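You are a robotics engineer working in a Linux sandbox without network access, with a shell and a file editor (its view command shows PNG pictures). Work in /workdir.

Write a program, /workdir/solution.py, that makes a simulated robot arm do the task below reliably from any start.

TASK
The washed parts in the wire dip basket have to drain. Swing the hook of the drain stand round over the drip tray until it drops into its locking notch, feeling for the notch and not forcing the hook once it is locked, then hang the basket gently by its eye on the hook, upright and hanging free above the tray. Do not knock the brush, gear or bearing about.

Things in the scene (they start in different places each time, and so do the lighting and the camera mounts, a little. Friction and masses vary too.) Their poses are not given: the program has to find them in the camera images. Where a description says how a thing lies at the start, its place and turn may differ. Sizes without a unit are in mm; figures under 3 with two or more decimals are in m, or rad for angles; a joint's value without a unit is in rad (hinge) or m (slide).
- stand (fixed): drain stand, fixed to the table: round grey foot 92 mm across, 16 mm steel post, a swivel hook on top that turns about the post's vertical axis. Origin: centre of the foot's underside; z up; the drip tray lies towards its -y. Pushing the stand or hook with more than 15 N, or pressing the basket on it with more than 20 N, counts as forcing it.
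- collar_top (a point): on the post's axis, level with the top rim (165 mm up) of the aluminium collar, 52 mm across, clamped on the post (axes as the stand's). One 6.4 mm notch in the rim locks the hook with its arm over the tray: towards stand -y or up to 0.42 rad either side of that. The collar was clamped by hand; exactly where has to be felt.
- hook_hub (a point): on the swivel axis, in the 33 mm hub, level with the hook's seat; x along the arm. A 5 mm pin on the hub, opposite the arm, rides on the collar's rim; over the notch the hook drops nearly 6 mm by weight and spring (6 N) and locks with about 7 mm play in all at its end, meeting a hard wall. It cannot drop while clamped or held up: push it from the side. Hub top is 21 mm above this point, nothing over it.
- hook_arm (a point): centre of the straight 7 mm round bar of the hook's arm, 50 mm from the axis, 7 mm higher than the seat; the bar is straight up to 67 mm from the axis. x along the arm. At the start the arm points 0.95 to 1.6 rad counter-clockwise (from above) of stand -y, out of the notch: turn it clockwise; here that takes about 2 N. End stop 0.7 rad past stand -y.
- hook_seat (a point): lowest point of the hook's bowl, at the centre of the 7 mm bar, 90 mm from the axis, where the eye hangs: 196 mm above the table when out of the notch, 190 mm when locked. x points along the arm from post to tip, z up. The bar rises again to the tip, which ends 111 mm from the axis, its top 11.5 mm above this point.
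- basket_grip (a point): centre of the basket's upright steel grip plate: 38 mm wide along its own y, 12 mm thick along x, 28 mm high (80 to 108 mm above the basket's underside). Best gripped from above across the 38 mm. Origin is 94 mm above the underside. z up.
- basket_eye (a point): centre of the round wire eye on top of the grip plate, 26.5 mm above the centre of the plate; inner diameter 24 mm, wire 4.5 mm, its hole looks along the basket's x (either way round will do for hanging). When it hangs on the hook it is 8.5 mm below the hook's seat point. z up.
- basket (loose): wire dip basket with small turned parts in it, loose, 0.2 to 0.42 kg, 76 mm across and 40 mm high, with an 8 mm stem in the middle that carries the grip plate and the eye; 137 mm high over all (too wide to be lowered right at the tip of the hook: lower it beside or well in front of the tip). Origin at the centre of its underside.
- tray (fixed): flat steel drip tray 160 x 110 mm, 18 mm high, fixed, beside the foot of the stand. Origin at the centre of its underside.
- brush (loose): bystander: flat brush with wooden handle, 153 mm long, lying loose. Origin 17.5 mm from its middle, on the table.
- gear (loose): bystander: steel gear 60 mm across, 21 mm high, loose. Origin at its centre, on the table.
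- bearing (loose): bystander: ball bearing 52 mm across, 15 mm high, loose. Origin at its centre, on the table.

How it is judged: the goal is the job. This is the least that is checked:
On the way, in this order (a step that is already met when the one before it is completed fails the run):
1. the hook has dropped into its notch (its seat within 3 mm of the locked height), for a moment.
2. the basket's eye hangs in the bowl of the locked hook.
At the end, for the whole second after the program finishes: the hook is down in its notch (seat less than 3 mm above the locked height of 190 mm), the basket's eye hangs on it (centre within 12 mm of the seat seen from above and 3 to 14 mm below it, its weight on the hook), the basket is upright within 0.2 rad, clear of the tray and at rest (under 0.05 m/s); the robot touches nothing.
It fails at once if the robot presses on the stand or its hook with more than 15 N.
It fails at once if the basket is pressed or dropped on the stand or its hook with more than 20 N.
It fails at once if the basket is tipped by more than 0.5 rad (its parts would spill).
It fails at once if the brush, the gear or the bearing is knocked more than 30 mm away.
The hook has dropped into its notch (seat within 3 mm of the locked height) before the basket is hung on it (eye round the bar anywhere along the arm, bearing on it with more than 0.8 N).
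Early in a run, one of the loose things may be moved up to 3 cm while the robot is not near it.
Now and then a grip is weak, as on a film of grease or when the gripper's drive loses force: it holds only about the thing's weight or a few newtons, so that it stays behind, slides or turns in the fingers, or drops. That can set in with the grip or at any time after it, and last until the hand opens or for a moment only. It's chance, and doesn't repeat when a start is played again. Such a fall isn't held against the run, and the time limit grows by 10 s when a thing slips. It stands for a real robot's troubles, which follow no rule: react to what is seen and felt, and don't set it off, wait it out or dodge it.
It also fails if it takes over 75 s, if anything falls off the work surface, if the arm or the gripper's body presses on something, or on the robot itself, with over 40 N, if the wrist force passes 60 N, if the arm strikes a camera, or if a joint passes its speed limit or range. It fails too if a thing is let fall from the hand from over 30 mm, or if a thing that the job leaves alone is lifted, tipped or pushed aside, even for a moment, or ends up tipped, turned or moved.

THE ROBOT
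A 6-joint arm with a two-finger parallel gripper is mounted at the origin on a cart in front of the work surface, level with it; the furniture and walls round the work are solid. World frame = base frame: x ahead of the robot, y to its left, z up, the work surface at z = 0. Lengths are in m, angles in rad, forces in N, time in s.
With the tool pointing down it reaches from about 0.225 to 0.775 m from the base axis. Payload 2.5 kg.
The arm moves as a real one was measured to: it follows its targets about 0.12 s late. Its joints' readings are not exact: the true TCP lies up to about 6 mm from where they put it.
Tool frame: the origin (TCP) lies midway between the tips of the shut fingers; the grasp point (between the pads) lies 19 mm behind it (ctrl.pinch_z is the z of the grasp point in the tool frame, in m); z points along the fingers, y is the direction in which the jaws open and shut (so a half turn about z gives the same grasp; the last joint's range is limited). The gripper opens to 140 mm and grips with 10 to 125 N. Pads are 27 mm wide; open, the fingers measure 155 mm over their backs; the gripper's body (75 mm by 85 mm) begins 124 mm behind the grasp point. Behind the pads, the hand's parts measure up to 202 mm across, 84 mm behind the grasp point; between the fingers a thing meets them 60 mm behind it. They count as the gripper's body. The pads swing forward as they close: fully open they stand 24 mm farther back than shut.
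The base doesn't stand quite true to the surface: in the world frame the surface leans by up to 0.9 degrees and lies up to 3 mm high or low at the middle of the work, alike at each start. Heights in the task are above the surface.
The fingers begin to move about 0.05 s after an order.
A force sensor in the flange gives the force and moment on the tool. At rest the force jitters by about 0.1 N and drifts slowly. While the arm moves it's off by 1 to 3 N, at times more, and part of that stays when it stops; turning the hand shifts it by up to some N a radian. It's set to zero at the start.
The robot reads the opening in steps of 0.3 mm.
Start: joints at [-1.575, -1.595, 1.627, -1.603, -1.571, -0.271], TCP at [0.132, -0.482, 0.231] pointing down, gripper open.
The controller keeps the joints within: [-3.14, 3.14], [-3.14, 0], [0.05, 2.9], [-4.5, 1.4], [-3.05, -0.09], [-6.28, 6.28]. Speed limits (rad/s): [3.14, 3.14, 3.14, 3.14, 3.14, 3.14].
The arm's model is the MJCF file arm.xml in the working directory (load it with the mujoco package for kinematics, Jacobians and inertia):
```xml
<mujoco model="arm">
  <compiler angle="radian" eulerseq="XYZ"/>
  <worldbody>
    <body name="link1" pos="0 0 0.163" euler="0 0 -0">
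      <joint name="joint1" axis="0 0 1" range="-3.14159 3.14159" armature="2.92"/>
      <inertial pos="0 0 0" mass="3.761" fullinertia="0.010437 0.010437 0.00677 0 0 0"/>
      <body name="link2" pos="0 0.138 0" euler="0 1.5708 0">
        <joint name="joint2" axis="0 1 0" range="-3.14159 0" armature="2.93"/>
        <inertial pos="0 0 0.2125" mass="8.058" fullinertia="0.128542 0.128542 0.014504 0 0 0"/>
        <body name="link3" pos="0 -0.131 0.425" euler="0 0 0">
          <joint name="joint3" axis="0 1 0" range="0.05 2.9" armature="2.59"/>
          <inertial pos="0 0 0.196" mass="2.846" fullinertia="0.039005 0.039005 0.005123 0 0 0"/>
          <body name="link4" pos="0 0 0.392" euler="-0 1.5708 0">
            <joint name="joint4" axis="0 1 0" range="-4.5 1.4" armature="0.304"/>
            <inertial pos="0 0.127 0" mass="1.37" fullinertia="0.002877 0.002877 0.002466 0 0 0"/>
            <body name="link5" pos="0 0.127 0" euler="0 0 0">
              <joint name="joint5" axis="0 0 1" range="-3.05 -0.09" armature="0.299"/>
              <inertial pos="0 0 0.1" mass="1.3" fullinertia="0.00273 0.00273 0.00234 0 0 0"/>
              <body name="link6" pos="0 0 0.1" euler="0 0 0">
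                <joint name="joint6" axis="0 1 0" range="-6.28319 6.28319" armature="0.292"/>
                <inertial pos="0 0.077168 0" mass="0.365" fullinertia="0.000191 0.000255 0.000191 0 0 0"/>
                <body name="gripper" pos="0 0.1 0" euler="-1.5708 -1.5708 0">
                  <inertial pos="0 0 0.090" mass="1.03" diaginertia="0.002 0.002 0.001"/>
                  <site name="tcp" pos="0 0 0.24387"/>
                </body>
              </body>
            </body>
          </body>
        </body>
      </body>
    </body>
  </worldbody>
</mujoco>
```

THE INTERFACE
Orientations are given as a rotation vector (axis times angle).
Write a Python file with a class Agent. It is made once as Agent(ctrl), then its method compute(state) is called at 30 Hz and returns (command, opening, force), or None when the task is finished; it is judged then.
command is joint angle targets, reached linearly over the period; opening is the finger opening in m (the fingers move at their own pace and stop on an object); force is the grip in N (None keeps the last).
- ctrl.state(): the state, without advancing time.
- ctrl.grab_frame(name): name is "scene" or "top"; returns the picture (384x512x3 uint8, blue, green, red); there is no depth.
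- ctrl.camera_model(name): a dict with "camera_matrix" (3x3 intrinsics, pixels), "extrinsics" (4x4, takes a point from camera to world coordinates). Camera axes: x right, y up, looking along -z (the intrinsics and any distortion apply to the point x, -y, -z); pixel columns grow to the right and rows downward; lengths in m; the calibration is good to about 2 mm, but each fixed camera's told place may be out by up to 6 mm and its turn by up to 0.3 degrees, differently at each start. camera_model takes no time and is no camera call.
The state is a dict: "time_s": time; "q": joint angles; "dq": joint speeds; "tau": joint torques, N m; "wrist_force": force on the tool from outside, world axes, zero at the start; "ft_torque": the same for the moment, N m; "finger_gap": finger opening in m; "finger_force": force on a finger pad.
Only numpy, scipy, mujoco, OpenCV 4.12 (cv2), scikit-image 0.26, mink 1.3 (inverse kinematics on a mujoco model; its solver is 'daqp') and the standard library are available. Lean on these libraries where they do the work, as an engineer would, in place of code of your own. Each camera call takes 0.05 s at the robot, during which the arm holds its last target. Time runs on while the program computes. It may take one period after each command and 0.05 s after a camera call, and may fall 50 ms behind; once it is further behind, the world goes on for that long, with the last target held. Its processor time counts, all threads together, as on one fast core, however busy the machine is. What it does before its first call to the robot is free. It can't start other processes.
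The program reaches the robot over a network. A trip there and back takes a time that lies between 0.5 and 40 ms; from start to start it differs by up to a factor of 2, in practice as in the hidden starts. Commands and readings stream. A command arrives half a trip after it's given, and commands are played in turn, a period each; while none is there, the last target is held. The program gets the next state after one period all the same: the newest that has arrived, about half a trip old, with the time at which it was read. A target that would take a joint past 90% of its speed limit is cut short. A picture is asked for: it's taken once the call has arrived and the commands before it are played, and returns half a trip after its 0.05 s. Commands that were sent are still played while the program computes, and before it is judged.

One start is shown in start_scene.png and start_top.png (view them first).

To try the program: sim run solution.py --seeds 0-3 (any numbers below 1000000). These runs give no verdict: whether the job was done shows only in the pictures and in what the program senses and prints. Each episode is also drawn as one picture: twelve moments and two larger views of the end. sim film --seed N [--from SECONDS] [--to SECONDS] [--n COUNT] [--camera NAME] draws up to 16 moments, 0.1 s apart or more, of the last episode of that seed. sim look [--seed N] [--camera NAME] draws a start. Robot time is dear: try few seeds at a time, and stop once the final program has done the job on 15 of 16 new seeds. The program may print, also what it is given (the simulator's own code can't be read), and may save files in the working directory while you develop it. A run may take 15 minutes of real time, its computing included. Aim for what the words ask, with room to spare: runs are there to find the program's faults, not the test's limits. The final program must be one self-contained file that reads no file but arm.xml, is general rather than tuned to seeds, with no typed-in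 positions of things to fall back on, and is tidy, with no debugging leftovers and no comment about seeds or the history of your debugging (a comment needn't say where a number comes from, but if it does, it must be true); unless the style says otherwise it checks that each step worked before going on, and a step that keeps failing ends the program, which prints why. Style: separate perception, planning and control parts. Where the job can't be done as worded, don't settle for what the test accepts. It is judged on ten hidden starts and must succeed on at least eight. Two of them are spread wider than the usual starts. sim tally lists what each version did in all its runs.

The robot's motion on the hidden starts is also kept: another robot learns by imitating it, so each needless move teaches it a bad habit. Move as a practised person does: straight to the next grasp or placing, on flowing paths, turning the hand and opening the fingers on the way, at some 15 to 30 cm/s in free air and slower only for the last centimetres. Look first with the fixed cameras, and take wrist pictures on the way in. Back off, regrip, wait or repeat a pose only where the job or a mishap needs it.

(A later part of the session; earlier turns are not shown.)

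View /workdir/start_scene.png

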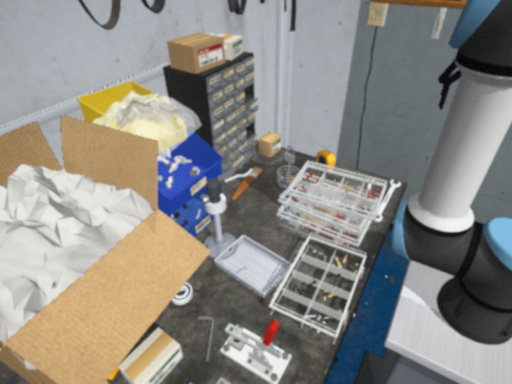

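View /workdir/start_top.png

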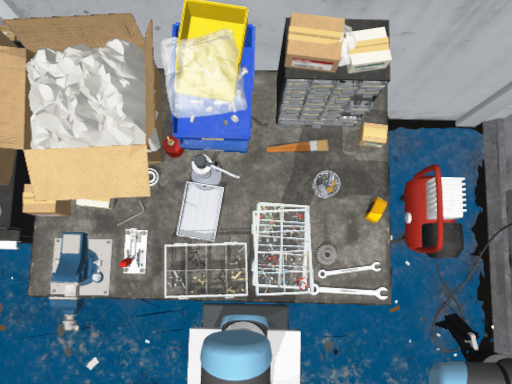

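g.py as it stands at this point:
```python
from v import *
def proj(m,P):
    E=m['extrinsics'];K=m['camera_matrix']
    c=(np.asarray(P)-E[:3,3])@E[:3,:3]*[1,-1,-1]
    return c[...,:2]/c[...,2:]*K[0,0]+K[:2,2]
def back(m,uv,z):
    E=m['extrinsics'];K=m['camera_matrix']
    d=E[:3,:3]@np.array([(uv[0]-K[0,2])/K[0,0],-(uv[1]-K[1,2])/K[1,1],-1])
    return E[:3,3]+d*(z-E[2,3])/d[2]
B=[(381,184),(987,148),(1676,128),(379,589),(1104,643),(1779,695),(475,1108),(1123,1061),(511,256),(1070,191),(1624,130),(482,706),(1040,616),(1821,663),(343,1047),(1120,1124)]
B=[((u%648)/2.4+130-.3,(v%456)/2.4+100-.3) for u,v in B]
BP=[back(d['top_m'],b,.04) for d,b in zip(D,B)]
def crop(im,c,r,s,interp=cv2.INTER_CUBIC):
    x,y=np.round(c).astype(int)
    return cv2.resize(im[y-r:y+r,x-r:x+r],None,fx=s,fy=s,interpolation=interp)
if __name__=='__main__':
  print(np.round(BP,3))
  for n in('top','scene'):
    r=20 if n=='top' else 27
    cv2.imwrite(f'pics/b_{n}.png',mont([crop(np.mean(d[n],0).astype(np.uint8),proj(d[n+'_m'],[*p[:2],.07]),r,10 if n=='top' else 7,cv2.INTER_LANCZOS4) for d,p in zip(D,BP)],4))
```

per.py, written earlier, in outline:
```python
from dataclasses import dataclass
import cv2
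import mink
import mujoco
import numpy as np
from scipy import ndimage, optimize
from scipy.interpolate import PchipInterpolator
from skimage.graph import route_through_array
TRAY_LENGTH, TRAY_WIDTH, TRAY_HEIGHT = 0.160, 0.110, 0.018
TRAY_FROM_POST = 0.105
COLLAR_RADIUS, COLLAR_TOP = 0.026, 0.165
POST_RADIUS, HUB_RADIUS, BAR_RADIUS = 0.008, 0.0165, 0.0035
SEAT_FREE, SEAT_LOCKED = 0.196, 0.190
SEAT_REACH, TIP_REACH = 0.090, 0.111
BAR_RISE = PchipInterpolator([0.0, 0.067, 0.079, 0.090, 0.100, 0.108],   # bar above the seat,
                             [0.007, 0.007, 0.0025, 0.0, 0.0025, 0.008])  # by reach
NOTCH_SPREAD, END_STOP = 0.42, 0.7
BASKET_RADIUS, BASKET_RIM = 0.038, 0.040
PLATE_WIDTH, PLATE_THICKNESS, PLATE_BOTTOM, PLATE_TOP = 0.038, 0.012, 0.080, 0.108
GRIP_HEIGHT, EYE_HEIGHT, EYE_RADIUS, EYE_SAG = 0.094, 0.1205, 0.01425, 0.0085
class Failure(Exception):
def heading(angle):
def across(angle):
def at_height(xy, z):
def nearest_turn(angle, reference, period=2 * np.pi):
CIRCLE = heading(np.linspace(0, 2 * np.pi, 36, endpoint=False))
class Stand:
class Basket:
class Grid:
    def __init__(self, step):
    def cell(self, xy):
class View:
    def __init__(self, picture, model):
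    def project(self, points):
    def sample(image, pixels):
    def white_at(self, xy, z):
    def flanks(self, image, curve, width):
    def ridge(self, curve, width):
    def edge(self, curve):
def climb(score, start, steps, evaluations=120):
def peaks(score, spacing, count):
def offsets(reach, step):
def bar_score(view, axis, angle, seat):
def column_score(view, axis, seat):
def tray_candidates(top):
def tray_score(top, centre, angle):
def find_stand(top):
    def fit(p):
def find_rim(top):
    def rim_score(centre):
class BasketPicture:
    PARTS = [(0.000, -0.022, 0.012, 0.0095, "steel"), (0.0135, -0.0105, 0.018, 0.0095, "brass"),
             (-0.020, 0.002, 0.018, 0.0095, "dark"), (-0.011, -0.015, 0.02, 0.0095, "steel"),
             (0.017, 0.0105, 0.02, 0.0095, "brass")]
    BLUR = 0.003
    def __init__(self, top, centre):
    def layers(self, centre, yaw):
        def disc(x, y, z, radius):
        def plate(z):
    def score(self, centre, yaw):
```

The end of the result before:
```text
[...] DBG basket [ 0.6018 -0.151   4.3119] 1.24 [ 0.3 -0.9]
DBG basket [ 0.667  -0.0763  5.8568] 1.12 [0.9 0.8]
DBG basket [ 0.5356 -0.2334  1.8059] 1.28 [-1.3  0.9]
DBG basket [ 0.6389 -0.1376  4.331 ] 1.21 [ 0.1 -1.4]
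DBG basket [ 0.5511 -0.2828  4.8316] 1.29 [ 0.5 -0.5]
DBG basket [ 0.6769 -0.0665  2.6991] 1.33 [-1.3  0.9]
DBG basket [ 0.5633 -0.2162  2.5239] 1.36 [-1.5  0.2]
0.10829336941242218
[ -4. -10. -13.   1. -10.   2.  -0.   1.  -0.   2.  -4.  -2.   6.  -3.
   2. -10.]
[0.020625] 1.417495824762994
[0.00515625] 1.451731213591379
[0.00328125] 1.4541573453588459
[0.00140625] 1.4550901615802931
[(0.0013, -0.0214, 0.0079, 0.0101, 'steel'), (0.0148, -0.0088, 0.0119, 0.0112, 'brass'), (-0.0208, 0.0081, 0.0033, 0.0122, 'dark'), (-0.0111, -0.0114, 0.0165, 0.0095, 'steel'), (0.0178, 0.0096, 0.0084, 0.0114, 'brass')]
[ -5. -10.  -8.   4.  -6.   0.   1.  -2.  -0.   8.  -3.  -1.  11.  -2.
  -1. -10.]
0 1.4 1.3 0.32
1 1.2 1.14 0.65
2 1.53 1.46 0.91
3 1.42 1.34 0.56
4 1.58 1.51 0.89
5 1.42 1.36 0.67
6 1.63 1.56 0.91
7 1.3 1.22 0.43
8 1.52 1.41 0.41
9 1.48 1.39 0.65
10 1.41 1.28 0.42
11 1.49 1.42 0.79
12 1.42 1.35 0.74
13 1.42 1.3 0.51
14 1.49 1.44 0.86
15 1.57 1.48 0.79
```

```bash
cd /workdir; python3 - <<'E'
import re
s=open('p2.py').read()
a=s.index('    PARTS =');b=s.index('    BLUR')
s=s[:a]+'''    PARTS = [(0.0013, -0.0214, 0.008, 0.0101, "steel"), (0.0148, -0.0088, 0.012, 0.0112, "brass"),
             (-0.0208, 0.0081, 0.004, 0.0122, "dark"), (-0.0111, -0.0114, 0.016, 0.0095, "steel"),
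             (0.0178, 0.0096, 0.008, 0.0114, "brass")]
'''+s[b:]
open('p2.py','w').write(s)
E
cat p0.py p1.py p2.py > per.py
cat > x1.py <<'E'
import pickle
DT=1/30
class Agent:
    def __init__(s,ctrl):
        s.m=mujoco.MjModel.from_xml_path('arm.xml');s.c=mink.Configuration(s.m);s.k=mink.Configuration(s.m)
        s.task=mink.FrameTask('tcp','site',1.,1.)
        s.ctrl=ctrl;s.g=s.run();s.log=[];s.pics=[]
    def fk(s,q):
        s.k.update(q);T=s.k.get_transform_frame_to_world('tcp','site').as_matrix();return np.r_[T[:3,3],np.arctan2(T[1,0],T[0,0])]
    def cmd(s,p):
        s.p=np.array(p)
        s.task.set_target(mink.SE3.from_rotation_and_translation(mink.SO3.from_rpy_radians(np.pi,0,p[3]),s.p[:3]))
        for _ in range(3): s.c.integrate_inplace(mink.solve_ik(s.c,[s.task],1.,'daqp',1e-8,limits=[]),1.)
        s.log.append(np.r_[s.st['time_s'],p,s.fk(s.st['q']),s.st['wrist_force'],s.st['ft_torque'],s.st['finger_gap'],s.st['finger_force']])
        return s.c.q,s.o,s.f
    def mv(s,p,T):
        a=s.p.copy()
        for u in np.linspace(0,1,int(T*30)+1)[1:]: yield s.cmd(a+(np.array(p)-a)*u**3*(10-15*u+6*u*u))
    def look(s):
        r={n:(s.ctrl.grab_frame(n),s.ctrl.camera_model(n)) for n in('top','scene')};s.pics.append(r);return View(*r['top'])
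    def run(s):
        st=find_stand(s.look());print(st);s.S=st
        s.c.update(s.st['q']);s.p=s.fk(s.st['q']);print(s.p);s.o=0;s.f=20
        r=.06
        off=nearest_turn(st.hook_angle+OFF,s.p[3],np.pi)-st.hook_angle
        P=lambda a,z:np.r_[st.axis+r*heading(a)+W*across(a),z,a+off]
        a=st.hook_angle+.3
        yield from s.mv(P(a,.24),3.5)
        yield from s.mv(P(a,.183),.7)
        yield from s.mv(s.p,.3)
        f0=s.st['wrist_force']
        while a>st.tray_angle-.7 and np.linalg.norm((s.st['wrist_force']-f0)[:2])<5:
            a-=(.025 if a>st.tray_angle+.65 else .012)/r*DT
            yield s.cmd(P(a,.183))
        yield s.cmd(P(a+.03,.183))
        yield from s.mv(s.p,.4)
        b=find_basket(s.look())
        yield from s.mv(P(a+.15,.24),.6)
        b=b or find_basket(View(*s.pics[0]['top']))
        s.o=.07
        yield from s.mv([*b.centre,.2,nearest_turn(b.yaw,s.p[3],np.pi)],1.8)
        s.look()
        yield from s.mv([*b.centre,.078,s.p[3]],1.3)
        s.o=0;s.f=40
        yield from s.mv(s.p,1)
        s.look()
        yield from s.mv(s.p+[0,0,.07,0],1)
        yield from s.mv(s.p,.6)
        s.look()
        yield from s.mv(s.p-[0,0,.069,0],1)
        pickle.dump((np.array(s.log),s.pics,vars(st)),open('/workdir/x%d.pkl'%(OFF>1),'wb'))
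    def compute(s,st):
        s.st=st;return next(s.g,None)
E
(cat per.py; echo "OFF=np.pi/2;W=.017"; cat x1.py) > xa.py; (cat per.py; echo "OFF=0;W=.011"; cat x1.py) > xb.py; sim run xa.py --seeds 14; sim run xb.py --seeds 0; python3 -c "import matplotlib"
```

```text
seed 14: stopped at 13.03 s: the force at the wrist passed 60 N (13.03 s, 0.21 s of it while the program computed)
  peaks (forces smoothed over 0.04 s; joint_speed as a share of its limit): {'wrist_N': 66.85, 'joint_speed': 0.31}
  printed:
    DBG stand [1.49 2.65]
    Stand(axis=array([0.59618708, 0.13039343]), tray_angle=np.float64(3.302140045428203), hook_angle=np.float64(4.717530777985998))
    [ 0.13182702 -0.48231641  0.23119272 -1.30400033]
    DBG rim [0.78 0.39 0.34]
    DBG basket [ 0.6996 -0.0724  2.6344] 1.52 [0.1 0.1]
seed 14 drawn, picture: /workdir/pics/film_17_14.png
1 run
seed 0: ran (16.07 s, 0.2 s of it while the program computed)
  peaks (forces smoothed over 0.04 s; joint_speed as a share of its limit): {'wrist_N': 4.74, 'joint_speed': 0.46}
  printed:
    DBG stand [1.33 2.59]
    Stand(axis=array([0.59512952, 0.1147189 ]), tray_angle=np.float64(2.9574882072847997), hook_angle=np.float64(4.432600071324542))
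    [ 0.13182702 -0.48231641  0.23119272 -1.30398833]
    DBG rim [0.56 0.18 0.35]
    DBG basket [ 0.6202 -0.1208  5.4323] 1.32 [ 1.5 -0.8]
seed 0 drawn, picture: /workdir/pics/film_18_0.png
1 run
Traceback (most recent call last):
  File "<string>", line 1, in <module>
    import matplotlib
ModuleNotFoundError: No module named 'matplotlib'
```

View /workdir/pics/film_17_14.png

View /workdir/pics/film_18_0.png

```bash
cd /workdir; cat > a.py <<'E'
from g import *
from per import *
np.set_printoptions(suppress=True,linewidth=200,precision=2)
L,pics,st=pickle.load(open('x0.pkl','rb'))
for l in L[115:]:
    d=l[5:7]-st['axis'];a=np.arctan2(d[1],d[0])%(2*np.pi)-.18;c=l[1:3]-st['axis']
    if l[0]<9.7: print('%.2f cmd %.1f act %.1f  ft %.2f fr %.2f fz %.2f'%(l[0],(np.arctan2(c[1],c[0])%(2*np.pi)-.18-st['hook_angle'])*60,(a-st['hook_angle'])*60,l[9:11]@across(a),l[9:11]@heading(a),l[11]),l[12:15],l[15]*1e3,l[16].round(1))
for l in L[::3]:
    if l[0]>9.7: print(np.r_[l[0],l[1:4]*1e3,l[5:8]*1e3,l[9:12],l[12:15]*100,l[15]*1e3,l[16]])
cv2.imwrite('pics/t.png',cv2.resize(mont([p[n][0][60:320,130:390] for n in('top','scene') for p in pics[1:]],4),None,fx=1.9,fy=1.9,interpolation=cv2.INTER_CUBIC))
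E
python3 a.py
```

View /workdir/pics/t.png

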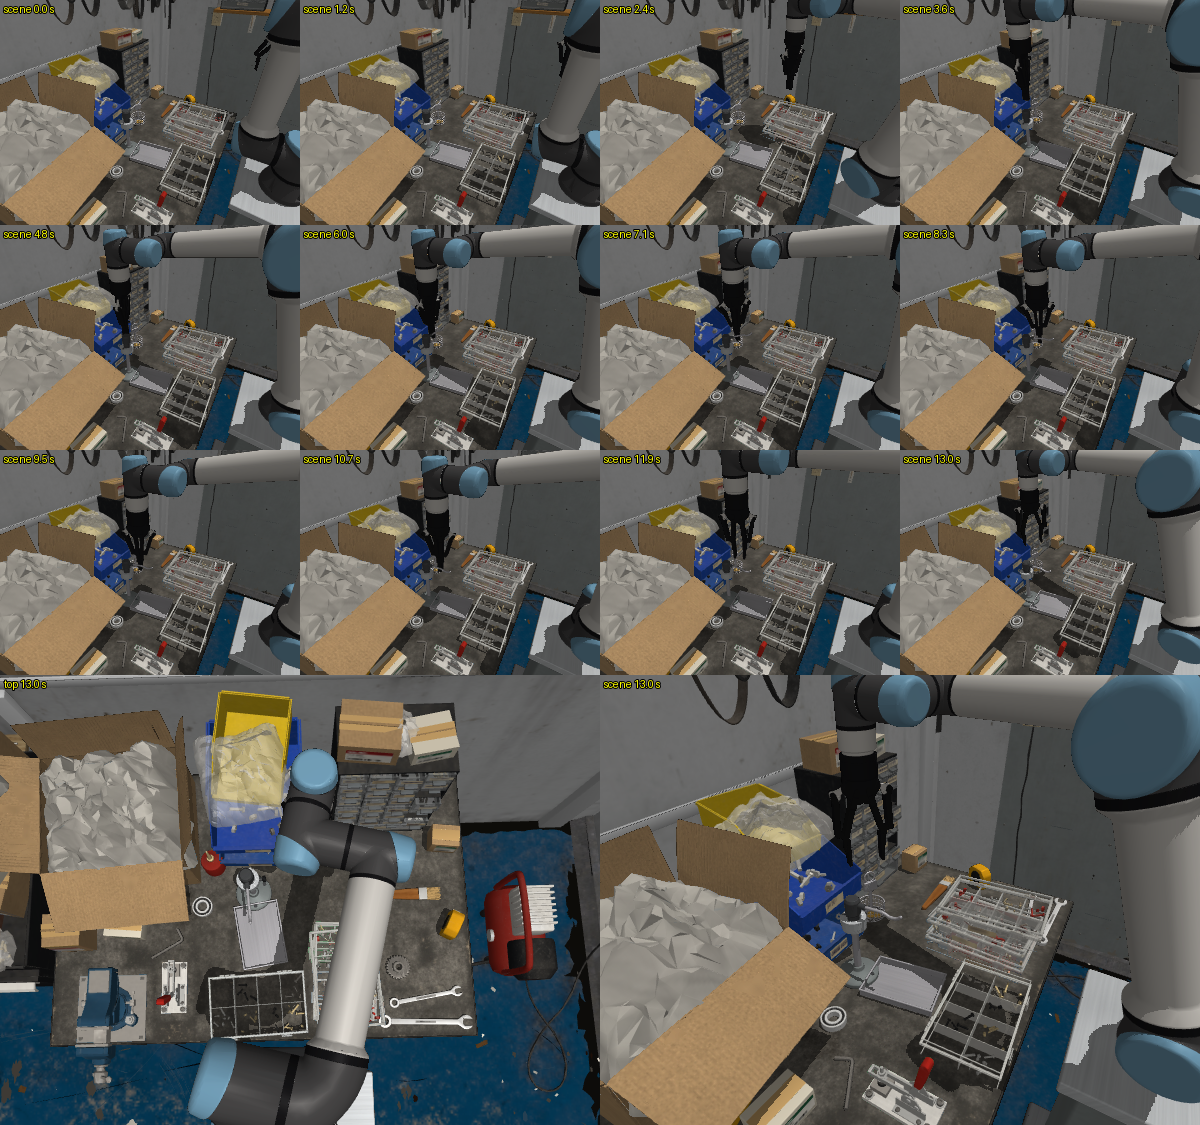

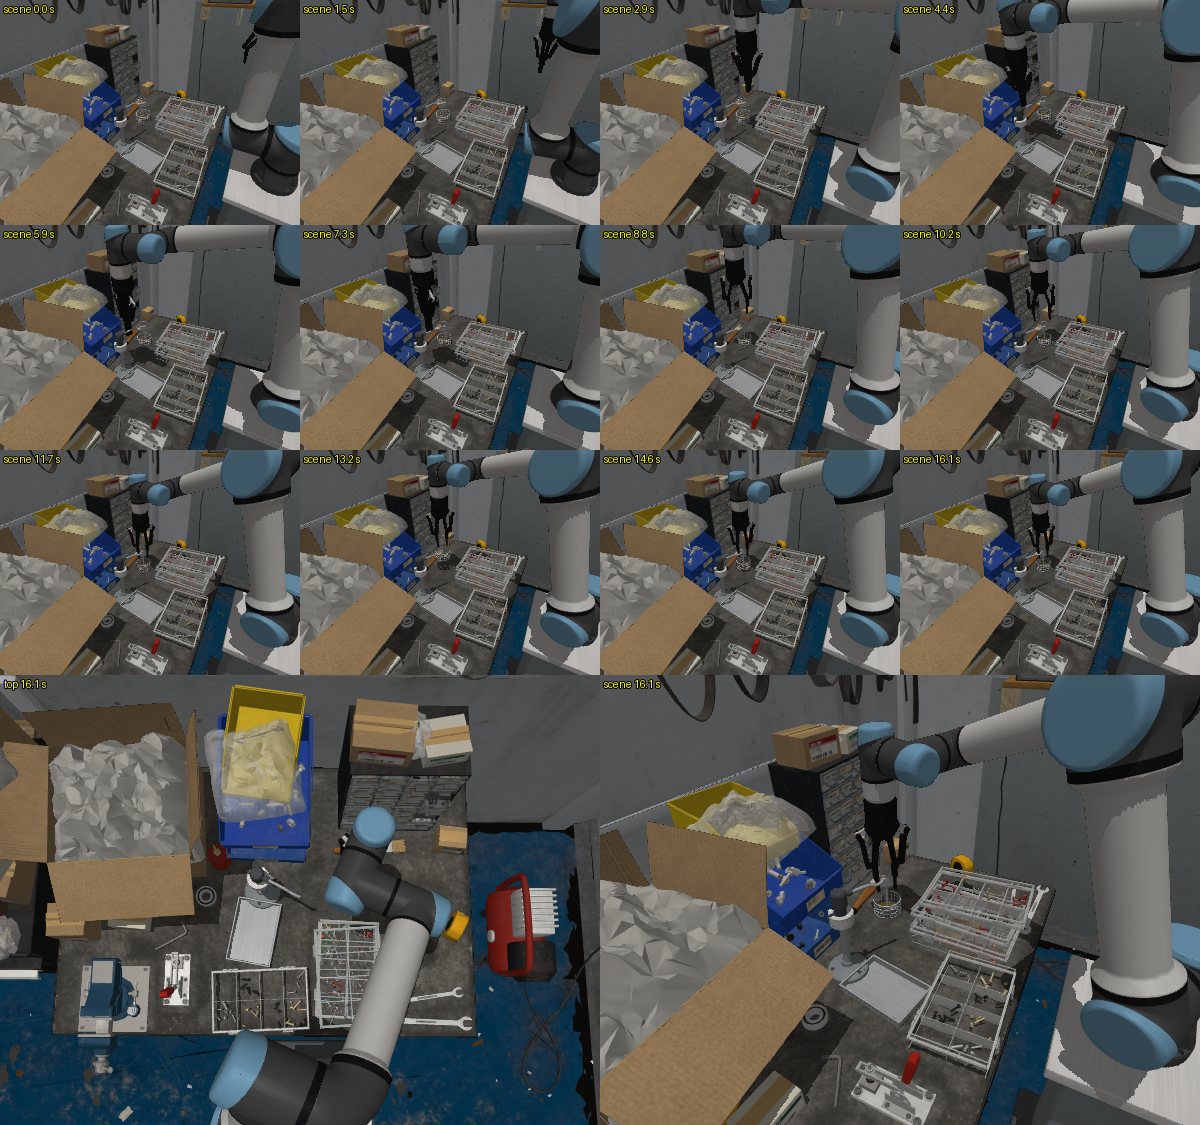

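```text
4.12 cmd 18.1 act 18.3  ft 1.15 fr 1.21 fz 0.77 [-0.02 -0.05  0.01] 0.0 0.0
4.16 cmd 18.1 act 18.3  ft 1.11 fr 1.41 fz 0.60 [ 0.01 -0.04  0.01] 0.0 0.0
4.19 cmd 18.1 act 18.3  ft 1.29 fr 0.97 fz 0.74 [ 0.01 -0.04  0.01] 0.0 0.0
4.22 cmd 18.1 act 18.3  ft 1.48 fr 1.18 fz 0.90 [ 0.   -0.05 -0.  ] 0.0 0.0
4.26 cmd 18.1 act 18.3  ft 1.51 fr 1.12 fz 0.67 [-0.   -0.05  0.  ] 0.0 0.0
4.29 cmd 18.1 act 18.2  ft 0.77 fr 0.16 fz 0.12 [ 0.   -0.04 -0.  ] 0.0 0.0
4.33 cmd 18.1 act 18.2  ft 0.26 fr 0.21 fz -0.17 [ 0.   -0.02  0.  ] 0.0 0.0
4.36 cmd 18.1 act 18.1  ft 0.92 fr 0.36 fz -0.94 [-0.02 -0.04  0.01] 0.0 0.0
4.39 cmd 18.1 act 18.1  ft 0.53 fr -0.25 fz -0.64 [-0.01 -0.04 -0.  ] 0.0 0.0
4.42 cmd 18.1 act 18.0  ft 0.66 fr 0.14 fz -0.65 [ 0.01 -0.05  0.01] 0.0 0.0
4.46 cmd 18.1 act 18.0  ft 1.62 fr 0.11 fz -0.88 [-0.01 -0.05  0.  ] 0.0 0.0
4.49 cmd 18.1 act 18.0  ft 1.13 fr -0.10 fz -0.90 [-0.01 -0.06  0.  ] 0.0 0.0
4.53 cmd 18.1 act 17.9  ft 1.16 fr -0.09 fz -0.64 [-0.01 -0.04  0.01] 0.0 0.0
4.56 cmd 18.1 act 17.9  ft 1.36 fr -0.27 fz -0.88 [ 0.01 -0.04 -0.  ] 0.0 0.0
4.59 cmd 18.1 act 18.0  ft 1.26 fr 0.24 fz -0.56 [-0.   -0.04 -0.  ] 0.0 0.0
4.62 cmd 18.1 act 18.0  ft 0.79 fr 0.48 fz -0.21 [-0.01 -0.03 -0.  ] 0.0 0.0
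4.66 cmd 18.1 act 18.0  ft 0.83 fr 0.41 fz -0.03 [-0.   -0.04 -0.  ] 0.0 0.0
4.69 cmd 18.1 act 18.0  ft 0.66 fr 0.33 fz 0.04 [-0.01 -0.03  0.01] 0.0 0.0
4.72 cmd 18.1 act 18.0  ft 1.00 fr 0.16 fz -0.01 [-0.01 -0.03  0.  ] 0.0 0.0
4.76 cmd 18.1 act 18.1  ft 0.83 fr 0.27 fz -0.13 [ 0.   -0.03  0.  ] 0.0 0.0
4.79 cmd 17.2 act 18.1  ft 0.76 fr 0.36 fz 0.04 [-0.   -0.03 -0.  ] 0.0 0.0
4.83 cmd 16.4 act 18.1  ft 0.66 fr 0.19 fz -0.05 [-0.   -0.03 -0.01] 0.0 0.0
4.86 cmd 15.6 act 18.1  ft 0.70 fr 0.26 fz -0.10 [ 0.   -0.04  0.  ] 0.0 0.0
4.89 cmd 14.7 act 18.0  ft 1.27 fr 0.14 fz -0.08 [ 0.   -0.08  0.  ] 0.0 0.0
4.92 cmd 13.9 act 17.7  ft 1.37 fr 0.09 fz 0.04 [ 0.01 -0.09 -0.  ] 0.0 0.0
4.96 cmd 13.1 act 17.2  ft 1.18 fr 0.18 fz -0.04 [ 0.   -0.06  0.01] 0.0 0.0
4.99 cmd 12.2 act 16.6  ft 1.81 fr 0.45 fz 0.15 [ 0.   -0.06 -0.01] 0.0 0.0
5.03 cmd 11.4 act 15.9  ft 1.43 fr 0.34 fz -0.12 [ 0.   -0.05  0.01] 0.0 0.0
5.06 cmd 10.6 act 15.1  ft 1.68 fr 0.74 fz -0.44 [-0.02 -0.07  0.01] 0.0 0.0
5.09 cmd 9.7 act 14.3  ft 1.22 fr 0.24 fz -0.68 [-0.01 -0.05 -0.01] 0.0 0.0
5.12 cmd 8.9 act 13.5  ft 0.66 fr 0.56 fz -0.58 [-0.02 -0.06 -0.  ] 0.0 0.0
5.16 cmd 8.1 act 12.7  ft 0.68 fr 0.96 fz -0.84 [-0.02 -0.06  0.  ] 0.0 0.0
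5.19 cmd 7.2 act 11.9  ft 1.48 fr 1.35 fz -0.02 [-0.03 -0.06 -0.  ] 0.0 0.0
5.22 cmd 6.4 act 11.1  ft 2.44 fr 0.72 fz -0.01 [-0.02 -0.08  0.  ] 0.0 0.0
5.26 cmd 5.6 act 10.2  ft 2.11 fr 0.93 fz 0.13 [-0.03 -0.07 -0.  ] 0.0 0.0
5.29 cmd 4.7 act 9.4  ft 2.26 fr 0.58 fz -0.27 [-0.   -0.07  0.01] 0.0 0.0
5.33 cmd 3.9 act 8.6  ft 1.91 fr 0.19 fz -0.99 [-0.01 -0.06 -0.01] 0.0 0.0
5.36 cmd 3.1 act 7.7  ft 1.99 fr 0.21 fz 0.39 [-0.02 -0.07  0.  ] 0.0 0.0
5.39 cmd 2.2 act 6.9  ft 1.97 fr 0.01 fz -0.43 [-0.02 -0.09 -0.  ] 0.0 0.0
5.42 cmd 1.4 act 6.1  ft 2.05 fr 0.60 fz -0.35 [-0.03 -0.07  0.  ] 0.0 0.0
5.46 cmd 0.6 act 5.2  ft 1.92 fr 0.76 fz 0.01 [-0.01 -0.07  0.  ] 0.0 0.0
5.49 cmd -0.3 act 4.4  ft 2.53 fr 0.80 fz 0.22 [-0.04 -0.08 -0.  ] 0.0 0.0
5.53 cmd -1.1 act 3.6  ft 2.50 fr 0.83 fz 0.31 [-0.03 -0.08 -0.  ] 0.0 0.0
5.56 cmd -1.9 act 2.7  ft 2.58 fr 0.25 fz 0.37 [-0.03 -0.08 -0.  ] 0.0 0.0
5.59 cmd -2.8 act 1.9  ft 1.69 fr 0.30 fz 0.09 [-0.03 -0.08  0.  ] 0.0 0.0
5.62 cmd -3.6 act 1.1  ft 2.27 fr 0.15 fz -0.26 [-0.02 -0.09  0.  ] 0.0 0.0
5.66 cmd -4.4 act 0.2  ft 3.10 fr 0.21 fz 0.00 [-0.04 -0.09  0.  ] 0.0 0.0
5.69 cmd -5.3 act -0.6  ft 2.90 fr 0.52 fz 0.30 [-0.04 -0.08  0.  ] 0.0 0.0
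5.72 cmd -6.1 act -1.4  ft 3.69 fr 0.65 fz 0.50 [-0.05 -0.11  0.01] 0.0 0.0
5.76 cmd -6.9 act -2.3  ft 3.01 fr 0.50 fz -0.13 [-0.02 -0.09  0.  ] 0.0 0.0
5.79 cmd -7.8 act -3.1  ft 3.42 fr 0.76 fz 0.22 [-0.03 -0.1   0.  ] 0.0 0.0
5.83 cmd -8.6 act -3.9  ft 3.88 fr 0.55 fz -0.37 [-0.1  -0.33  0.02] -0.0 0.5
5.86 cmd -9.4 act -4.7  ft 4.88 fr 0.41 fz -0.11 [-0.23 -0.51  0.03] -0.0 0.7
5.89 cmd -10.3 act -5.5  ft 4.86 fr 1.20 fz 0.12 [-0.28 -0.49  0.02] -0.0 0.7
5.92 cmd -11.1 act -6.3  ft 5.11 fr 0.61 fz 0.29 [-0.31 -0.47  0.02] -0.0 0.7
5.96 cmd -11.9 act -7.1  ft 4.96 fr 0.74 fz -0.17 [-0.39 -0.44  0.03] -0.0 0.7
5.99 cmd -12.8 act -7.9  ft 4.94 fr 0.14 fz -0.18 [-0.44 -0.42  0.02] -0.0 0.7
6.03 cmd -13.6 act -8.8  ft 4.60 fr 0.86 fz 0.08 [-0.51 -0.38  0.03] -0.0 0.7
6.06 cmd -14.4 act -9.6  ft 5.16 fr 1.13 fz -0.34 [-0.58 -0.37  0.04] -0.0 0.7
6.09 cmd -15.3 act -10.4  ft 5.21 fr 1.07 fz -0.69 [-0.61 -0.34  0.04] -0.0 0.7
6.12 cmd -16.1 act -11.3  ft 5.01 fr 1.59 fz -0.34 [-0.68 -0.31  0.03] -0.0 0.7
6.16 cmd -16.9 act -12.1  ft 4.83 fr 1.61 fz -0.09 [-0.67 -0.32  0.03] -0.0 0.7
6.19 cmd -15.1 act -12.9  ft 5.51 fr 2.13 fz -0.26 [-0.68 -0.31  0.04] -0.0 0.7
6.22 cmd -15.1 act -13.8  ft 5.30 fr 2.55 fz -0.37 [-0.69 -0.3   0.04] -0.0 0.7
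6.26 cmd -15.1 act -14.6  ft 5.05 fr 2.12 fz -0.35 [-0.68 -0.29  0.04] -0.0 0.7
6.29 cmd -15.1 act -15.2  ft 4.31 fr 1.99 fz -0.19 [-0.58 -0.18  0.03] -0.0 0.7
6.33 cmd -15.1 act -15.4  ft 4.93 fr 1.36 fz -0.26 [-0.57 -0.24  0.05] -0.0 0.6
6.36 cmd -15.1 act -15.3  ft 4.70 fr 0.61 fz -0.40 [-0.36 -0.21  0.03] -0.0 0.4
6.39 cmd -15.1 act -15.2  ft 4.48 fr 0.45 fz -0.07 [-0.21 -0.17  0.02] -0.0 0.2
6.42 cmd -15.1 act -15.2  ft 3.96 fr 0.29 fz -0.29 [-0.13 -0.14  0.02] -0.0 0.1
6.46 cmd -15.1 act -15.1  ft 4.02 fr 0.17 fz -0.10 [-0.1  -0.13  0.01] -0.0 0.0
6.49 cmd -15.1 act -15.1  ft 3.98 fr 0.01 fz -0.14 [-0.09 -0.12  0.01] -0.0 0.0
6.53 cmd -15.1 act -15.1  ft 3.84 fr 0.15 fz -0.18 [-0.08 -0.13  0.02] -0.0 0.0
6.56 cmd -15.1 act -15.1  ft 3.99 fr 0.26 fz -0.14 [-0.08 -0.12  0.02] -0.0 0.0
6.59 cmd -15.1 act -15.1  ft 3.83 fr -0.06 fz -0.08 [-0.08 -0.13  0.02] -0.0 0.0
6.62 cmd -15.1 act -15.1  ft 3.68 fr 0.17 fz 0.12 [-0.08 -0.12  0.01] -0.0 0.0
6.92 cmd -15.0 act -15.1  ft 3.83 fr 0.20 fz -0.07 [-0.07 -0.12  0.01] -0.0 0.0
6.95 cmd -14.9 act -15.1  ft 3.74 fr -0.02 fz 0.16 [-0.08 -0.13  0.01] -0.0 0.0
6.98 cmd -14.6 act -15.1  ft 3.77 fr 0.02 fz 0.04 [-0.08 -0.12  0.01] -0.0 0.0
7.02 cmd -14.2 act -15.1  ft 3.80 fr 0.06 fz -0.33 [-0.07 -0.13  0.01] -0.0 0.0
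7.05 cmd -13.6 act -15.1  ft 3.96 fr 0.29 fz -0.31 [-0.06 -0.11  0.01] -0.0 0.0
7.08 cmd -13.0 act -15.1  ft 3.83 fr -0.07 fz -0.83 [-0.05 -0.1   0.01] -0.0 0.0
7.12 cmd -12.3 act -15.0  ft 3.25 fr -0.14 fz -0.80 [-0.04 -0.11  0.01] -0.0 0.0
7.15 cmd -11.5 act -14.8  ft 3.55 fr -0.07 fz -0.64 [-0.06 -0.09  0.  ] -0.0 0.0
7.18 cmd -10.8 act -14.4  ft 2.95 fr -0.12 fz -1.02 [-0.05 -0.1   0.01] -0.0 0.0
7.22 cmd -10.1 act -13.9  ft 2.89 fr -0.16 fz -1.42 [-0.04 -0.09  0.02] -0.0 0.0
7.25 cmd -9.4 act -13.3  ft 3.05 fr 0.34 fz -2.03 [-0.05 -0.09  0.01] -0.0 0.0
7.28 cmd -8.9 act -12.6  ft 3.67 fr 0.30 fz -1.11 [-0.06 -0.1   0.01] -0.0 0.0
7.32 cmd -8.5 act -11.9  ft 3.56 fr -0.23 fz -0.35 [-0.06 -0.09  0.01] -0.0 0.0
7.35 cmd -8.2 act -11.1  ft 4.11 fr -0.12 fz 0.61 [-0.06 -0.11  0.01] -0.0 0.0
7.38 cmd -8.0 act -10.4  ft 3.48 fr 0.20 fz 0.30 [-0.05 -0.12  0.01] -0.0 0.0
7.42 cmd -7.9 act -9.7  ft 2.44 fr 0.54 fz 0.57 [-0.06 -0.1   0.  ] -0.0 0.0
7.45 cmd -7.9 act -9.1  ft 2.98 fr -0.21 fz 0.49 [-0.06 -0.11  0.01] -0.0 0.0
7.48 cmd -7.9 act -8.6  ft 3.24 fr -0.17 fz 0.66 [-0.06 -0.11  0.  ] -0.0 0.0
7.52 cmd -7.9 act -8.2  ft 3.45 fr 0.08 fz 0.68 [-0.04 -0.12  0.01] -0.0 0.0
7.55 cmd -7.8 act -8.0  ft 3.39 fr -0.16 fz 0.55 [-0.03 -0.12  0.01] -0.0 0.0
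7.58 cmd -7.6 act -7.9  ft 3.69 fr -0.01 fz -0.05 [-0.04 -0.12  0.01] 0.7949999999999999 0.0
7.62 cmd -7.4 act -7.9  ft 3.22 fr 0.07 fz -0.11 [-0.03 -0.11  0.01] 7.95 0.0
7.65 cmd -7.1 act -7.8  ft 3.20 fr 0.29 fz -0.22 [-0.03 -0.1   0.01] 16.165 0.0
7.68 cmd -6.6 act -7.8  ft 2.89 fr 0.12 fz -0.20 [-0.02 -0.1   0.01] 24.38 0.0
7.72 cmd -6.1 act -7.7  ft 3.21 fr -0.32 fz -0.47 [-0.01 -0.1   0.01] 32.86 0.0
7.75 cmd -5.4 act -7.6  ft 2.79 fr -0.12 fz -0.36 [-0.   -0.11  0.  ] 41.075 0.0
7.78 cmd -4.7 act -7.4  ft 2.95 fr -0.66 fz -0.60 [ 0.02 -0.09  0.01] 49.55499999999999 0.0
7.82 cmd -3.9 act -7.1  ft 2.92 fr -0.34 fz -0.16 [-0.01 -0.09  0.  ] 57.769999999999996 0.0
7.85 cmd -3.1 act -6.7  ft 3.09 fr -0.25 fz 0.22 [ 0.01 -0.08 -0.  ] 65.985 0.0
7.88 cmd -2.2 act -6.2  ft 2.59 fr -0.25 fz 0.57 [ 0.02 -0.08  0.  ] 69.695 0.0
7.92 cmd -1.3 act -5.6  ft 2.07 fr -1.30 fz 0.39 [ 0.03 -0.08  0.02] 69.96 0.0
7.95 cmd -0.4 act -4.9  ft 2.06 fr -0.25 fz 0.38 [ 0.02 -0.07  0.  ] 69.96 0.0
7.98 cmd 0.5 act -4.2  ft 1.95 fr 0.30 fz 0.05 [ 0.01 -0.07  0.  ] 69.96 0.0
8.02 cmd 1.4 act -3.4  ft 2.41 fr 0.32 fz -0.03 [ 0.03 -0.08  0.  ] 69.96 0.0
8.05 cmd 2.3 act -2.5  ft 2.04 fr -0.73 fz -0.61 [ 0.04 -0.08  0.01] 69.96 0.0
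8.08 cmd 3.1 act -1.6  ft 2.20 fr -0.84 fz 0.26 [ 0.05 -0.07  0.  ] 69.96 0.0
8.12 cmd 3.9 act -0.7  ft 1.56 fr -0.22 fz 0.41 [ 0.03 -0.05  0.01] 69.96 0.0
8.15 cmd 4.6 act 0.2  ft 1.38 fr 0.62 fz -0.07 [ 0.04 -0.06 -0.  ] 69.96 0.0
8.18 cmd 5.3 act 1.1  ft 1.65 fr -0.70 fz 0.20 [ 0.03 -0.07  0.  ] 69.96 0.0
8.22 cmd 6.0 act 1.9  ft 0.93 fr -0.65 fz 0.34 [ 0.04 -0.05  0.02] 69.96 0.0
8.25 cmd 6.6 act 2.8  ft 2.06 fr 0.40 fz 0.12 [ 0.04 -0.05 -0.  ] 69.96 0.0
8.28 cmd 7.1 act 3.6  ft 2.03 fr -0.54 fz -0.45 [ 0.04 -0.05  0.  ] 69.96 0.0
8.32 cmd 7.6 act 4.3  ft 1.40 fr 0.22 fz 0.21 [ 0.03 -0.06 -0.  ] 69.96 0.0
8.35 cmd 8.1 act 5.0  ft 0.64 fr 1.09 fz 0.59 [ 0.03 -0.05  0.01] 69.96 0.0
8.38 cmd 8.5 act 5.7  ft 0.51 fr 0.07 fz 0.88 [ 0.04 -0.04 -0.01] 69.96 0.0
8.42 cmd 8.9 act 6.3  ft 0.50 fr 0.11 fz 0.55 [ 0.02 -0.03  0.  ] 69.96 0.0
8.45 cmd 9.3 act 6.9  ft -0.25 fr -0.07 fz 0.45 [ 0.03 -0.04  0.  ] 69.96 0.0
8.48 cmd 9.6 act 7.4  ft 0.28 fr 0.18 fz 0.92 [ 0.02 -0.03  0.  ] 69.96 0.0
8.52 cmd 9.9 act 7.9  ft -0.52 fr -0.65 fz -0.01 [-0.01 -0.02  0.01] 69.96 0.0
8.55 cmd 10.2 act 8.3  ft 0.48 fr 0.24 fz -0.40 [ 0.01 -0.01 -0.  ] 69.96 0.0
8.58 cmd 10.5 act 8.8  ft 0.18 fr -0.39 fz -1.11 [0. 0. 0.] 69.96 0.0
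8.62 cmd 10.7 act 9.1  ft 0.22 fr 1.27 fz -0.74 [-0.    0.    0.01] 69.96 0.0
8.65 cmd 10.9 act 9.5  ft -0.07 fr 1.90 fz -1.14 [-0.01 -0.   -0.01] 69.96 0.0
8.68 cmd 11.1 act 9.8  ft -0.37 fr 0.51 fz -1.00 [-0.01  0.02  0.02] 69.96 0.0
8.72 cmd 11.3 act 10.1  ft -0.20 fr 0.30 fz 1.05 [-0.02  0.01  0.01] 69.96 0.0
8.75 cmd 11.4 act 10.4  ft 0.30 fr -0.57 fz 0.10 [-0.01  0.01  0.  ] 69.96 0.0
8.78 cmd 11.6 act 10.6  ft 0.61 fr -0.35 fz -0.09 [-0.02  0.02  0.  ] 69.96 0.0
8.82 cmd 11.7 act 10.8  ft -1.34 fr -0.51 fz -1.19 [-0.01  0.03  0.01] 69.96 0.0
8.85 cmd 11.8 act 11.0  ft -2.08 fr -0.31 fz -0.99 [-0.02  0.04  0.01] 69.96 0.0
8.88 cmd 11.9 act 11.2  ft -1.63 fr 0.05 fz -0.67 [-0.02  0.03  0.01] 69.96 0.0
8.92 cmd 11.9 act 11.3  ft -2.02 fr 0.21 fz 0.57 [-0.04  0.03  0.  ] 69.96 0.0
8.95 cmd 12.0 act 11.5  ft -3.08 fr 1.21 fz -0.57 [-0.04  0.06  0.  ] 69.96 0.0
8.98 cmd 12.1 act 11.6  ft -2.12 fr 0.54 fz 0.76 [-0.04  0.05  0.01] 69.96 0.0
9.02 cmd 12.1 act 11.7  ft -2.14 fr 0.37 fz 0.09 [-0.05  0.06  0.01] 69.96 0.0
9.05 cmd 12.1 act 11.8  ft -2.62 fr 0.96 fz -0.11 [-0.04  0.06  0.02] 69.96 0.0
9.08 cmd 12.2 act 11.9  ft -2.88 fr 0.82 fz 0.36 [-0.04  0.06  0.02] 69.96 0.0
9.12 cmd 12.2 act 11.9  ft -2.40 fr 0.78 fz 0.25 [-0.05  0.05  0.02] 69.96 0.0
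9.15 cmd 12.2 act 12.0  ft -1.71 fr 0.09 fz 0.15 [-0.04  0.05  0.02] 69.96 0.0
9.18 cmd 12.2 act 12.0  ft -2.19 fr 0.57 fz 0.23 [-0.04  0.05  0.01] 69.96 0.0
9.22 cmd 12.2 act 12.1  ft -2.55 fr 0.92 fz -0.43 [-0.03  0.07  0.01] 69.96 0.0
9.25 cmd 12.2 act 12.1  ft -2.31 fr 0.26 fz 0.19 [-0.03  0.06  0.01] 69.96 0.0
9.28 cmd 12.2 act 12.1  ft -2.15 fr 0.26 fz 0.17 [-0.02  0.07  0.01] 69.96 0.0
9.50 cmd 12.2 act 12.2  ft -2.51 fr -0.00 fz -0.42 [0.02 0.08 0.01] 69.96 0.0
9.53 cmd 12.2 act 12.2  ft -2.10 fr 0.08 fz -0.50 [0.01 0.08 0.01] 69.96 0.0
9.57 cmd 12.2 act 12.2  ft -2.30 fr -0.04 fz -0.11 [0.   0.09 0.01] 69.96 0.0
9.60 cmd 12.2 act 12.2  ft -2.26 fr 0.04 fz -0.10 [0.01 0.08 0.01] 69.96 0.0
9.63 cmd 12.2 act 12.2  ft -2.22 fr -0.08 fz -0.21 [0.01 0.08 0.01] 69.96 0.0
9.67 cmd 12.2 act 12.2  ft -2.62 fr 0.41 fz 0.14 [-0.    0.08  0.01] 69.96 0.0
[   9.73  619.51 -120.39  189.72  619.57 -120.41  198.88   -2.3     0.02    0.14    0.19    6.62    0.75   69.96    0.  ]
[   9.83  619.51 -120.39  178.84  619.62 -120.43  195.16   -2.2     0.18    0.96    1.47    6.93    1.04   69.96    0.  ]
[   9.93  619.51 -120.39  164.47  619.67 -120.45  187.74   -3.11    0.34    0.34    0.22    9.19   -0.21   69.96    0.  ]
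[  10.03  619.51 -120.39  147.76  619.7  -120.46  176.41   -2.16    1.36   -0.34    2.37    8.94    2.1    69.96    0.  ]
[  10.13  619.51 -120.39  130.24  619.71 -120.47  161.82   -1.63    0.27   -0.77    0.26    6.11    1.29   69.96    0.  ]
[  10.23  619.51 -120.39  113.53  619.69 -120.46  145.14   -3.35    0.8     0.42    0.74    6.58    1.13   69.96    0.  ]
[  10.33  619.51 -120.39   99.16  619.65 -120.44  127.91   -1.88   -0.17   -0.61    0.83    6.97    1.18   69.96    0.  ]
[  10.43  619.51 -120.39   88.28  619.57 -120.41  111.71   -1.97    0.12   -0.36    0.37    8.41    0.89   69.96    0.  ]
[  10.53  619.51 -120.39   81.48  619.48 -120.38   97.97   -2.05   -0.32   -0.02    0.62    7.47    0.29   69.96    0.  ]
[  10.63  619.51 -120.39   78.49  619.41 -120.35   87.76   -1.68   -0.94   -0.25   -0.53    7.42    0.84   69.96    0.  ]
[  10.73  619.51 -120.39   78.    619.38 -120.34   81.5    -2.36   -0.26   -0.45    0.8     7.42    0.91   69.96    0.  ]
[  10.83  619.51 -120.39   78.    619.41 -120.35   78.77   -2.58   -0.12   -0.05    1.65    7.08    0.9    69.96    0.  ]
[  10.93  619.51 -120.39   78.    619.46 -120.37   78.1    -2.31   -0.02   -0.16   -0.24    7.56    0.95   53.79    0.  ]
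[  11.03  619.51 -120.39   78.    619.81 -120.38   78.34   -2.03   -0.13    1.99   13.9   -11.05    2.14   36.57   40.62]
[  11.13  619.51 -120.39   78.    619.77 -120.39   78.31   -2.14   -0.17    2.4    23.29  -16.64    1.38   36.57   40.76]
[  11.23  619.51 -120.39   78.    619.77 -120.39   78.31   -2.17    0.32    2.47   23.84  -15.74    1.15   36.57   40.76]
[  11.33  619.51 -120.39   78.    619.78 -120.39   78.31   -2.35    0.13    2.55   23.96  -15.63    1.46   36.57   40.76]
[  11.43  619.51 -120.39   78.    619.78 -120.39   78.31   -2.28    0.45    2.63   22.46  -15.31    0.46   36.57   40.76]
[  11.53  619.51 -120.39   78.    619.78 -120.39   78.31   -2.46    0.06    2.88   23.82  -15.46    1.14   36.57   40.76]
[  11.63  619.51 -120.39   78.    619.78 -120.39   78.31   -2.48    0.01    2.76   23.58  -16.09    1.81   36.57   40.76]
[  11.73  619.51 -120.39   78.    619.78 -120.39   78.31   -2.18    0.19    2.45   23.36  -15.88    1.89   36.57   40.76]
[  12.02  619.51 -120.39   78.6   619.78 -120.39   78.31   -2.19    0.2     2.39   23.38  -15.42    2.21   36.57   40.76]
[  12.12  619.51 -120.39   82.05  619.74 -120.36   78.36   -1.41    0.3     0.18   24.34  -36.58    0.24   36.57   40.63]
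[  12.22  619.51 -120.39   89.42  619.21 -120.24   79.04   -2.62    0.08   -4.92    1.2     7.08    1.04   36.57   40.25]
[  12.32  619.51 -120.39  100.22  619.1  -120.21   83.04   -2.13    0.45   -5.22    3.18    4.94    2.01   36.57   40.25]
[  12.42  619.51 -120.39  113.    619.13 -120.22   90.87   -3.18    0.79   -5.26    1.46    6.48    1.75   36.57   40.25]
[  12.52  619.51 -120.39  125.78  619.21 -120.25  101.83   -2.48    0.89   -5.16    0.79    5.56    0.69   36.57   40.25]
[  12.62  619.51 -120.39  136.58  619.31 -120.29  114.41   -2.75    0.32   -3.8     0.25    5.75    0.68   36.57   40.25]
[  12.72  619.51 -120.39  143.95  619.39 -120.33  126.7    -2.7    -0.21   -4.43    2.18    4.21    0.79   36.57   40.25]
[  12.82  619.51 -120.39  147.4   619.44 -120.34  136.84   -2.6    -0.23   -4.04    1.85    4.39    1.41   36.57   40.25]
[  12.92  619.51 -120.39  148.    619.45 -120.34  143.57   -2.49   -0.41   -3.97   -0.23    5.52    0.02   36.57   40.26]
[  13.02  619.51 -120.39  148.    619.41 -120.34  146.67   -1.79   -0.28   -4.06   -0.12    4.48   -0.21   36.57   40.26]
[  13.12  619.51 -120.39  148.    619.33 -120.31  147.43   -2.12    0.13   -4.2     1.56    4.69    0.99   36.57   40.26]
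[  13.22  619.51 -120.39  148.    619.31 -120.29  147.54   -2.23    0.04   -4.23    0.77    4.75    1.14   36.57   40.26]
[  13.32  619.51 -120.39  148.    619.28 -120.28  147.54   -2.01   -0.22   -4.35   -0.24    4.05    0.74   36.57   40.26]
[  13.42  619.51 -120.39  148.    619.28 -120.28  147.55   -2.29    0.01   -4.33    1.11    5.25    0.68   36.57   40.26]
[  13.52  619.51 -120.39  148.    619.28 -120.28  147.55   -2.17    0.12   -4.16    0.73    4.16    0.93   36.57   40.26]
[  13.8   619.51 -120.39  147.41  619.29 -120.28  147.55   -2.41   -0.07   -4.29    0.19    4.11    1.39   36.57   40.26]
[  13.9   619.51 -120.39  144.    619.3  -120.29  147.46   -2.46    0.01   -3.99    1.63    4.97    1.4    36.57   40.26]
[  14.    619.51 -120.39  136.75  619.36 -120.32  146.25   -2.27    0.47   -3.28    0.99    3.65    1.39   36.57   40.26]
[  14.1   619.51 -120.39  126.1   619.4  -120.32  142.13   -2.6     0.32   -2.44    1.06    3.02    1.08   36.57   40.26]
[  14.2   619.51 -120.39  113.5   619.44 -120.34  134.42   -2.43    0.28   -3.47    0.69    6.02    1.57   36.57   40.26]
[  14.3   619.51 -120.39  100.9   619.42 -120.33  123.61   -2.3     0.42   -3.43    0.32    5.18    0.84   36.57   40.26]
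[  14.4   619.51 -120.39   90.25  619.36 -120.31  111.21   -1.73   -0.95   -4.14   -0.22    3.52    0.66   36.57   40.26]
[  14.5   619.51 -120.39   83.    619.27 -120.28   99.1    -2.22    0.79   -3.74    2.29    4.29    2.     36.57   40.26]
[  14.6   619.51 -120.39   79.59  619.17 -120.23   89.1    -2.23    0.34   -4.49    0.41    4.69    1.25   36.57   40.26]
[  14.7   619.51 -120.39   79.    619.11 -120.21   82.49   -2.3     0.06   -4.8     1.4     5.91    0.85   36.57   40.26]
```

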